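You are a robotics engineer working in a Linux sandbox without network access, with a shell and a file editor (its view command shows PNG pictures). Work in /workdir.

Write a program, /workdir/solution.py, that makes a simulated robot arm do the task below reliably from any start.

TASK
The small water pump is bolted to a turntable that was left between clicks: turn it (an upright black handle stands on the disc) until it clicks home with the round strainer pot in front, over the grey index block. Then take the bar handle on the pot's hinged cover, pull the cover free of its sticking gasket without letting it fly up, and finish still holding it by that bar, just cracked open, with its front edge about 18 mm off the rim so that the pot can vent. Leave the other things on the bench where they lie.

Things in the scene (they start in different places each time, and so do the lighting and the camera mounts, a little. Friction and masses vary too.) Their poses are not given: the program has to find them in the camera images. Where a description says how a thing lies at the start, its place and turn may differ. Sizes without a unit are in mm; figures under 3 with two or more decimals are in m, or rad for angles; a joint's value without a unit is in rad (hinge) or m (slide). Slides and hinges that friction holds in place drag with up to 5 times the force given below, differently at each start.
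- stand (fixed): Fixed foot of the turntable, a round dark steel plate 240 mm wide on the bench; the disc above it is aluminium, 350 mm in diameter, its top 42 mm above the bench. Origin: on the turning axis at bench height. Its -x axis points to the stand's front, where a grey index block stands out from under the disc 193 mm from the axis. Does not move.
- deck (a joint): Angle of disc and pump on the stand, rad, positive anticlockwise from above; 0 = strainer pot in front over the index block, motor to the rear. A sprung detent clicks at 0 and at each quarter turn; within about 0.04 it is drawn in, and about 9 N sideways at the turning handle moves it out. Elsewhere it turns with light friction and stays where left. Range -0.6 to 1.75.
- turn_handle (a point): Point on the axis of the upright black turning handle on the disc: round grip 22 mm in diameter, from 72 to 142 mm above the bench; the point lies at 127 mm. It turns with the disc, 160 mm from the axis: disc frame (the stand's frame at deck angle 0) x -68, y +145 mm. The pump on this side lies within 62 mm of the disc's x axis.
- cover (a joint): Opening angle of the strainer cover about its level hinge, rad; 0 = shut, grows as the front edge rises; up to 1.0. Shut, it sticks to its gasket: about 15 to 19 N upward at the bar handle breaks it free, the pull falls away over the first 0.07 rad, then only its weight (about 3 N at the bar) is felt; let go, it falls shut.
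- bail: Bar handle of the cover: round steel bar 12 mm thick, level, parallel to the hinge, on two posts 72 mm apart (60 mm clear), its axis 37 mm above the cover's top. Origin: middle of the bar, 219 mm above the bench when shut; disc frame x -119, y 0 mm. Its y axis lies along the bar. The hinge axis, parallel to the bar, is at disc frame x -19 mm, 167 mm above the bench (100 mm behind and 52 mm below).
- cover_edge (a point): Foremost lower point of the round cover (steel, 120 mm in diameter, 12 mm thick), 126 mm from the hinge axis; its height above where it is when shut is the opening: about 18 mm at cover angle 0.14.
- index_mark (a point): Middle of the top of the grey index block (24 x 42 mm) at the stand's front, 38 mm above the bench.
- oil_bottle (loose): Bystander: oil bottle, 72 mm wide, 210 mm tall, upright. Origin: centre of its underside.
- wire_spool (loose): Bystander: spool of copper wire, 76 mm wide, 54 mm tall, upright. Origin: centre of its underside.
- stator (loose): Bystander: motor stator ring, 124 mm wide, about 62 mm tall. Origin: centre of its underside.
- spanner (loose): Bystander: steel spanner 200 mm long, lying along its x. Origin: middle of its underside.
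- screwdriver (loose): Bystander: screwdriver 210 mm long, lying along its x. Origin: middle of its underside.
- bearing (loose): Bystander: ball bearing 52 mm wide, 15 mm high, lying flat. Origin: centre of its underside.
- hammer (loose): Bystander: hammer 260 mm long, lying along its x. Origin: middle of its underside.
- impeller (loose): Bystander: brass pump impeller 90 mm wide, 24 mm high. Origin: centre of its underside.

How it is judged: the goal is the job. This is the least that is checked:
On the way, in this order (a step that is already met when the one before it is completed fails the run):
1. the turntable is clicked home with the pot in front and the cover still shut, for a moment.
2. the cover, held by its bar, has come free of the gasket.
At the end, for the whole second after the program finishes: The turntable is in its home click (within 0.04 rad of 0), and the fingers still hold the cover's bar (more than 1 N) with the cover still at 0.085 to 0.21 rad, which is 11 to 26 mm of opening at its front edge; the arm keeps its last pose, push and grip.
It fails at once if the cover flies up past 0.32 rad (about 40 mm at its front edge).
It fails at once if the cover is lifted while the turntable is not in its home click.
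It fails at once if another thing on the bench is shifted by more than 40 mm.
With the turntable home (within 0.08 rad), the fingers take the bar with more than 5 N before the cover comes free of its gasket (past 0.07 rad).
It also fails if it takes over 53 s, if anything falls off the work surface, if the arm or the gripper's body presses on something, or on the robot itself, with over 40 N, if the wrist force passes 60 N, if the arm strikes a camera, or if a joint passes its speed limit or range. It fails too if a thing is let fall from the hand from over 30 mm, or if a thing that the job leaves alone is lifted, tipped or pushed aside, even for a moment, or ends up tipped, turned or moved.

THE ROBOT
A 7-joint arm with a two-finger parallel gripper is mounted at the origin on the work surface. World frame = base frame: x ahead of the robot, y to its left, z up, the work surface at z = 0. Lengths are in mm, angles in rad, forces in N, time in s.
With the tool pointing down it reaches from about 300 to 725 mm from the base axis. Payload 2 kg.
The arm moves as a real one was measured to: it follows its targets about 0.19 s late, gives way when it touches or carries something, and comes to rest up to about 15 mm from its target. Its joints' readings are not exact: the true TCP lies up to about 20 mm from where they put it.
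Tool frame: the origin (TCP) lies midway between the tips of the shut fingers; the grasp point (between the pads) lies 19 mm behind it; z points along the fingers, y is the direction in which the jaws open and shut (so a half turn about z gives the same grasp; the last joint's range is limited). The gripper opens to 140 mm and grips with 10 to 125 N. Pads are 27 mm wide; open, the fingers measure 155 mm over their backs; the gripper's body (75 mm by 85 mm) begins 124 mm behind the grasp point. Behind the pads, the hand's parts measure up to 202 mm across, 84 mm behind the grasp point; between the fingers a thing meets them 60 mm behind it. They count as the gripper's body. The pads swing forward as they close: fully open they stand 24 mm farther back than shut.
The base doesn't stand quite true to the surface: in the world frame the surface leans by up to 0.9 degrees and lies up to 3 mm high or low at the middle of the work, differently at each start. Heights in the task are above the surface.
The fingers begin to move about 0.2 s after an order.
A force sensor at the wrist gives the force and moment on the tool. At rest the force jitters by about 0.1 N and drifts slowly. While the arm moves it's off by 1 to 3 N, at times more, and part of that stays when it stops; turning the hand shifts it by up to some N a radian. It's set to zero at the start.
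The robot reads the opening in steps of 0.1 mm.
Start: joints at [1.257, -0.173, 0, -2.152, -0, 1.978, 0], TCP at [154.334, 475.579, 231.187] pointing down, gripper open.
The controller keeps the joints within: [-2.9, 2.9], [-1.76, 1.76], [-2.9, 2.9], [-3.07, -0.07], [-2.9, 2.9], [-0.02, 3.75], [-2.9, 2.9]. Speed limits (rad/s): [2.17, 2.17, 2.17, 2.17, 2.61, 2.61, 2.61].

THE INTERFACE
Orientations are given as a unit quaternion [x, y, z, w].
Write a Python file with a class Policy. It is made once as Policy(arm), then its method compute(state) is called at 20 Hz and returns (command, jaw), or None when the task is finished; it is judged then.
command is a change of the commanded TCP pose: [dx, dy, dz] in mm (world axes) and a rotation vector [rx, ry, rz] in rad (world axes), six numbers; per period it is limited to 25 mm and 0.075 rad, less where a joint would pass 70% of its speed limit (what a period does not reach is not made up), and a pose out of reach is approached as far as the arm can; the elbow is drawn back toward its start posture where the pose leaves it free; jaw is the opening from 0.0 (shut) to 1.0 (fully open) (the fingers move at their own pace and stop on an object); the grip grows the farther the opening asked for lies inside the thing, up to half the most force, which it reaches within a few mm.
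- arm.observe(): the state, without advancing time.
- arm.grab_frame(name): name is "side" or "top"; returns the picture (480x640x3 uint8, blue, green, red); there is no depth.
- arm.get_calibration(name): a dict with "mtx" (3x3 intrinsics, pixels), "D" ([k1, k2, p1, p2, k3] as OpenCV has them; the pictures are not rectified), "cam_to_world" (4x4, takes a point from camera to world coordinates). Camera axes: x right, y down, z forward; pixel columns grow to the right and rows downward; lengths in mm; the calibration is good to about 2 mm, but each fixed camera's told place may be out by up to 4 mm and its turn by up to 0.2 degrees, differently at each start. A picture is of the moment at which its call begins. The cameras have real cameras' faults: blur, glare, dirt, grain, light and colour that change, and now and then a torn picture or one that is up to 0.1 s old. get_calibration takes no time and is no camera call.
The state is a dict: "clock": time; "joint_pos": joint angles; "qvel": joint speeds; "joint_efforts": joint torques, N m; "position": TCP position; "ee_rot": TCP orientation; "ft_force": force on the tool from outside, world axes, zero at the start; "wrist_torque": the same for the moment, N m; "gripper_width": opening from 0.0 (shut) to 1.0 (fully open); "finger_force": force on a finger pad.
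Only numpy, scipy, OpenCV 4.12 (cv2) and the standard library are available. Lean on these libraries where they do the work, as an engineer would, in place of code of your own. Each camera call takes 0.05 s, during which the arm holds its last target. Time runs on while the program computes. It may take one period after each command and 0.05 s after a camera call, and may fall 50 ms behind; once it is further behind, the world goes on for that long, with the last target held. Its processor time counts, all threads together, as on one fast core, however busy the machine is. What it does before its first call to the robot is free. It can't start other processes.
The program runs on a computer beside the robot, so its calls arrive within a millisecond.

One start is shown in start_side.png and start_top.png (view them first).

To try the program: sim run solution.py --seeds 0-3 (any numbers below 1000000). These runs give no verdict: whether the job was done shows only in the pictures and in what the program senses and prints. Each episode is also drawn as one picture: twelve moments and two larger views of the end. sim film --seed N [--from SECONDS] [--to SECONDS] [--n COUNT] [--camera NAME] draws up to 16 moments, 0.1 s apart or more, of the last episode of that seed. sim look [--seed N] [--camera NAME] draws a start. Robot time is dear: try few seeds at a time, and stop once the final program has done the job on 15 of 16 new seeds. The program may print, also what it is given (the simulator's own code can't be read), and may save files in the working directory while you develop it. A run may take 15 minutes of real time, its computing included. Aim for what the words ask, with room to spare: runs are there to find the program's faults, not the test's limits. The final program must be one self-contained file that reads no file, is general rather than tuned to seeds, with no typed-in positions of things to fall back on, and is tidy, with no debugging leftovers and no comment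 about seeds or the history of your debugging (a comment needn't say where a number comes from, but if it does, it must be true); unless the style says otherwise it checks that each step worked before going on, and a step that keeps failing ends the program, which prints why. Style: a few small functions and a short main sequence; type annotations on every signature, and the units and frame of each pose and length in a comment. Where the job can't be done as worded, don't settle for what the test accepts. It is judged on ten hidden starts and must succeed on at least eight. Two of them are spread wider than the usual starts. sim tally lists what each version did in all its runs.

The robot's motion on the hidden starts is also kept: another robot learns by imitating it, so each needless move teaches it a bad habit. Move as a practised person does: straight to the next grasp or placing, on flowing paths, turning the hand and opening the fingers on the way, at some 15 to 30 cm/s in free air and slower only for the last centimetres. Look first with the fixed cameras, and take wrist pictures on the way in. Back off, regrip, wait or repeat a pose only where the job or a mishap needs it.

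View /workdir/start_side.png

View /workdir/start_top.png

```bash
cd /workdir; ls -la; sim --help; sim run --help; sim look --help; nproc; python3 -c "import scipy,numpy,cv2;print(scipy.__version__,numpy.__version__,cv2.__version__)"; python3 -c "import matplotlib"
```

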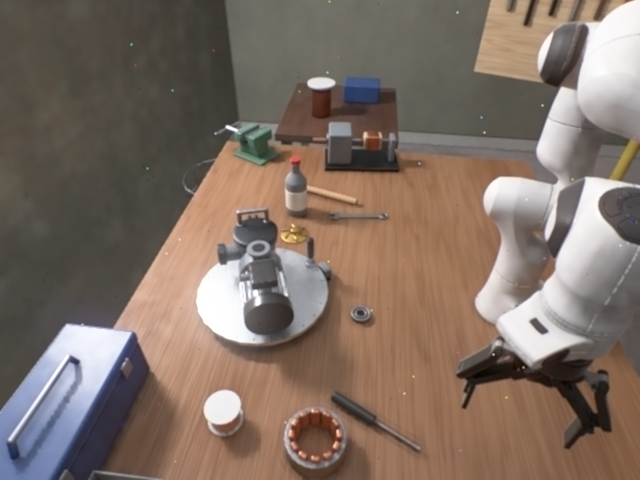

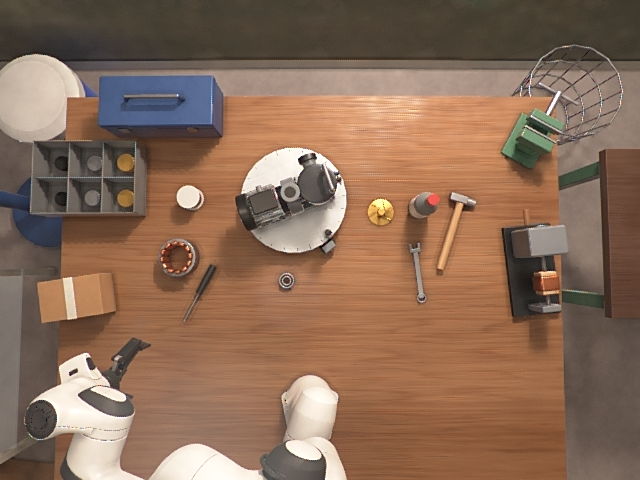

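```text
total 760
drwxr-xr-x  3 agent agent   4096 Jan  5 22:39 .
drwxr-xr-x 23 root  root    4096 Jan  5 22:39 ..
drwxr-xr-x  2 agent agent   4096 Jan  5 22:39 pics
-rw-r--r--  1 agent agent 331512 Jan  1  1970 start_side.png
-rw-r--r--  1 agent agent 431058 Jan  1  1970 start_top.png
usage: sim [-h] {run,look,film,tally} ...

positional arguments:
  {run,look,film,tally}

options:
  -h, --help            show this help message and exit
usage: sim run [-h] [--seeds SEEDS] [--film] program

positional arguments:
  program

options:
  -h, --help     show this help message and exit
  --seeds SEEDS
  --film
usage: sim look [-h] [--seed SEED] [--camera CAMERA]

options:
  -h, --help       show this help message and exit
  --seed SEED
  --camera CAMERA
4
1.16.1 2.3.5 4.12.0
Traceback (most recent call last):
  File "<string>", line 1, in <module>
    import matplotlib
ModuleNotFoundError: No module named 'matplotlib'
```

```bash
cd /workdir; mkdir -p data; cat > cap.py <<'E'
import numpy as np, pickle, time, os
class Policy:
    def __init__(s, arm): s.arm=arm
    def compute(s, st):
        a=s.arm
        d={'state':st}
        for n in('top','side'):
            d[n]=[a.grab_frame(n) for _ in range(3)]
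            d[n+'_cal']=a.get_calibration(n)
        pickle.dump(d,open('/workdir/data/last.pkl','wb'))
        print(st); print(d['top_cal'],d['side_cal'])
        return None
E
time sim run cap.py --seeds 0; ls data pics; sim film --help
```

```text
seed 0: ran (1.6 s)
  peaks (forces smoothed over 0.04 s; joint_speed as a share of its limit): {'wrist_N': 0.07, 'joint_speed': 0.0}
  printed:
    {'clock': 0.0, 'joint_pos': array([ 1.25698145e+00, -1.74327613e-01, -9.62805018e-04, -2.15083684e+00,
           -2.42176590e-07,  1.97862393e+00,  9.72930528e-06]), 'qvel': array([-8.90737880e-04, -1.42520251e-04, -7.59493294e-04,  3.58991539e-06,
            5.24513822e-04,  1.41128280e-03,  1.88768024e-05]), 'joint_efforts': array([ 4.01104307e-02, -2.56113020e+01, -9.93722896e-02,  2.35381772e+01,
            6.45171472e-01,  2.41327840e+00,  3.83391444e-03]), 'position': array([154.95623367, 475.98242894, 232.08862248]), 'ee_rot': array([ 8.09196845e-01,  5.87536672e-01,  8.06572036e-04, -6.88691509e-04]), 'ft_force': array([0., 0., 0.]), 'wrist_torque': array([-0.00178847, -0.00115685, -0.00269015]), 'finger_force': 0.0, 'gripper_width': 0.9995999999999998}
    {'mtx': array([[432.11333333,   0.        , 324.15333333],
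           [  0.        , 431.56666667, 239.78666667],
           [  0.        ,   0.        ,   1.        ]]), 'D': array([-0.0562 ,  0.06441,  0.0006 ,  0.00081, -0.02084]), 'cam_to_world': array([[-5.92814594e-03, -9.96094783e-01,  8.80910965e-02,
             4.19025797e+02],
           [-9.99961350e-01,  6.47694022e-03,  5.94531748e-03,
            -7.54022700e+01],
           [-6.49266049e-03, -8.80524471e-02, -9.96094680e-01,
             1.42007984e+03],
           [ 0.00000000e+00,  0.00000000e+00,  0.00000000e+00,
             1.00000000e+00]])} {'mtx': array([[423.28,   0.  , 319.5 ],
           [  0.  , 423.28, 239.5 ],
           [  0.  ,   0.  ,   1.  ]]), 'D': array([-0.05,  0.06,  0.  ,  0.  ,  0.  ]), 'cam_to_world': array([[-9.89803967e-01, -1.01068736e-01,  1.00365420e-01,
             4.18900527e+02],
           [-1.41736822e-01,  6.29139791e-01, -7.64260294e-01,
             8.07602740e+02],
           [ 1.40989423e-02, -7.70693346e-01, -6.37050222e-01,
             8.75688987e+02],
           [ 0.00000000e+00,  0.00000000e+00,  0.00000000e+00,
             1.00000000e+00]])}
1 run
data:
last.pkl

pics:
usage: sim film [-h] [--seed SEED] [--from START] [--to STOP] [--n N]
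                [--camera CAMERA]

options:
  -h, --help       show this help message and exit
  --seed SEED
  --from START
  --to STOP
  --n N
  --camera CAMERA

real	0m6.481s
user	0m0.029s
sys	0m0.013s
```

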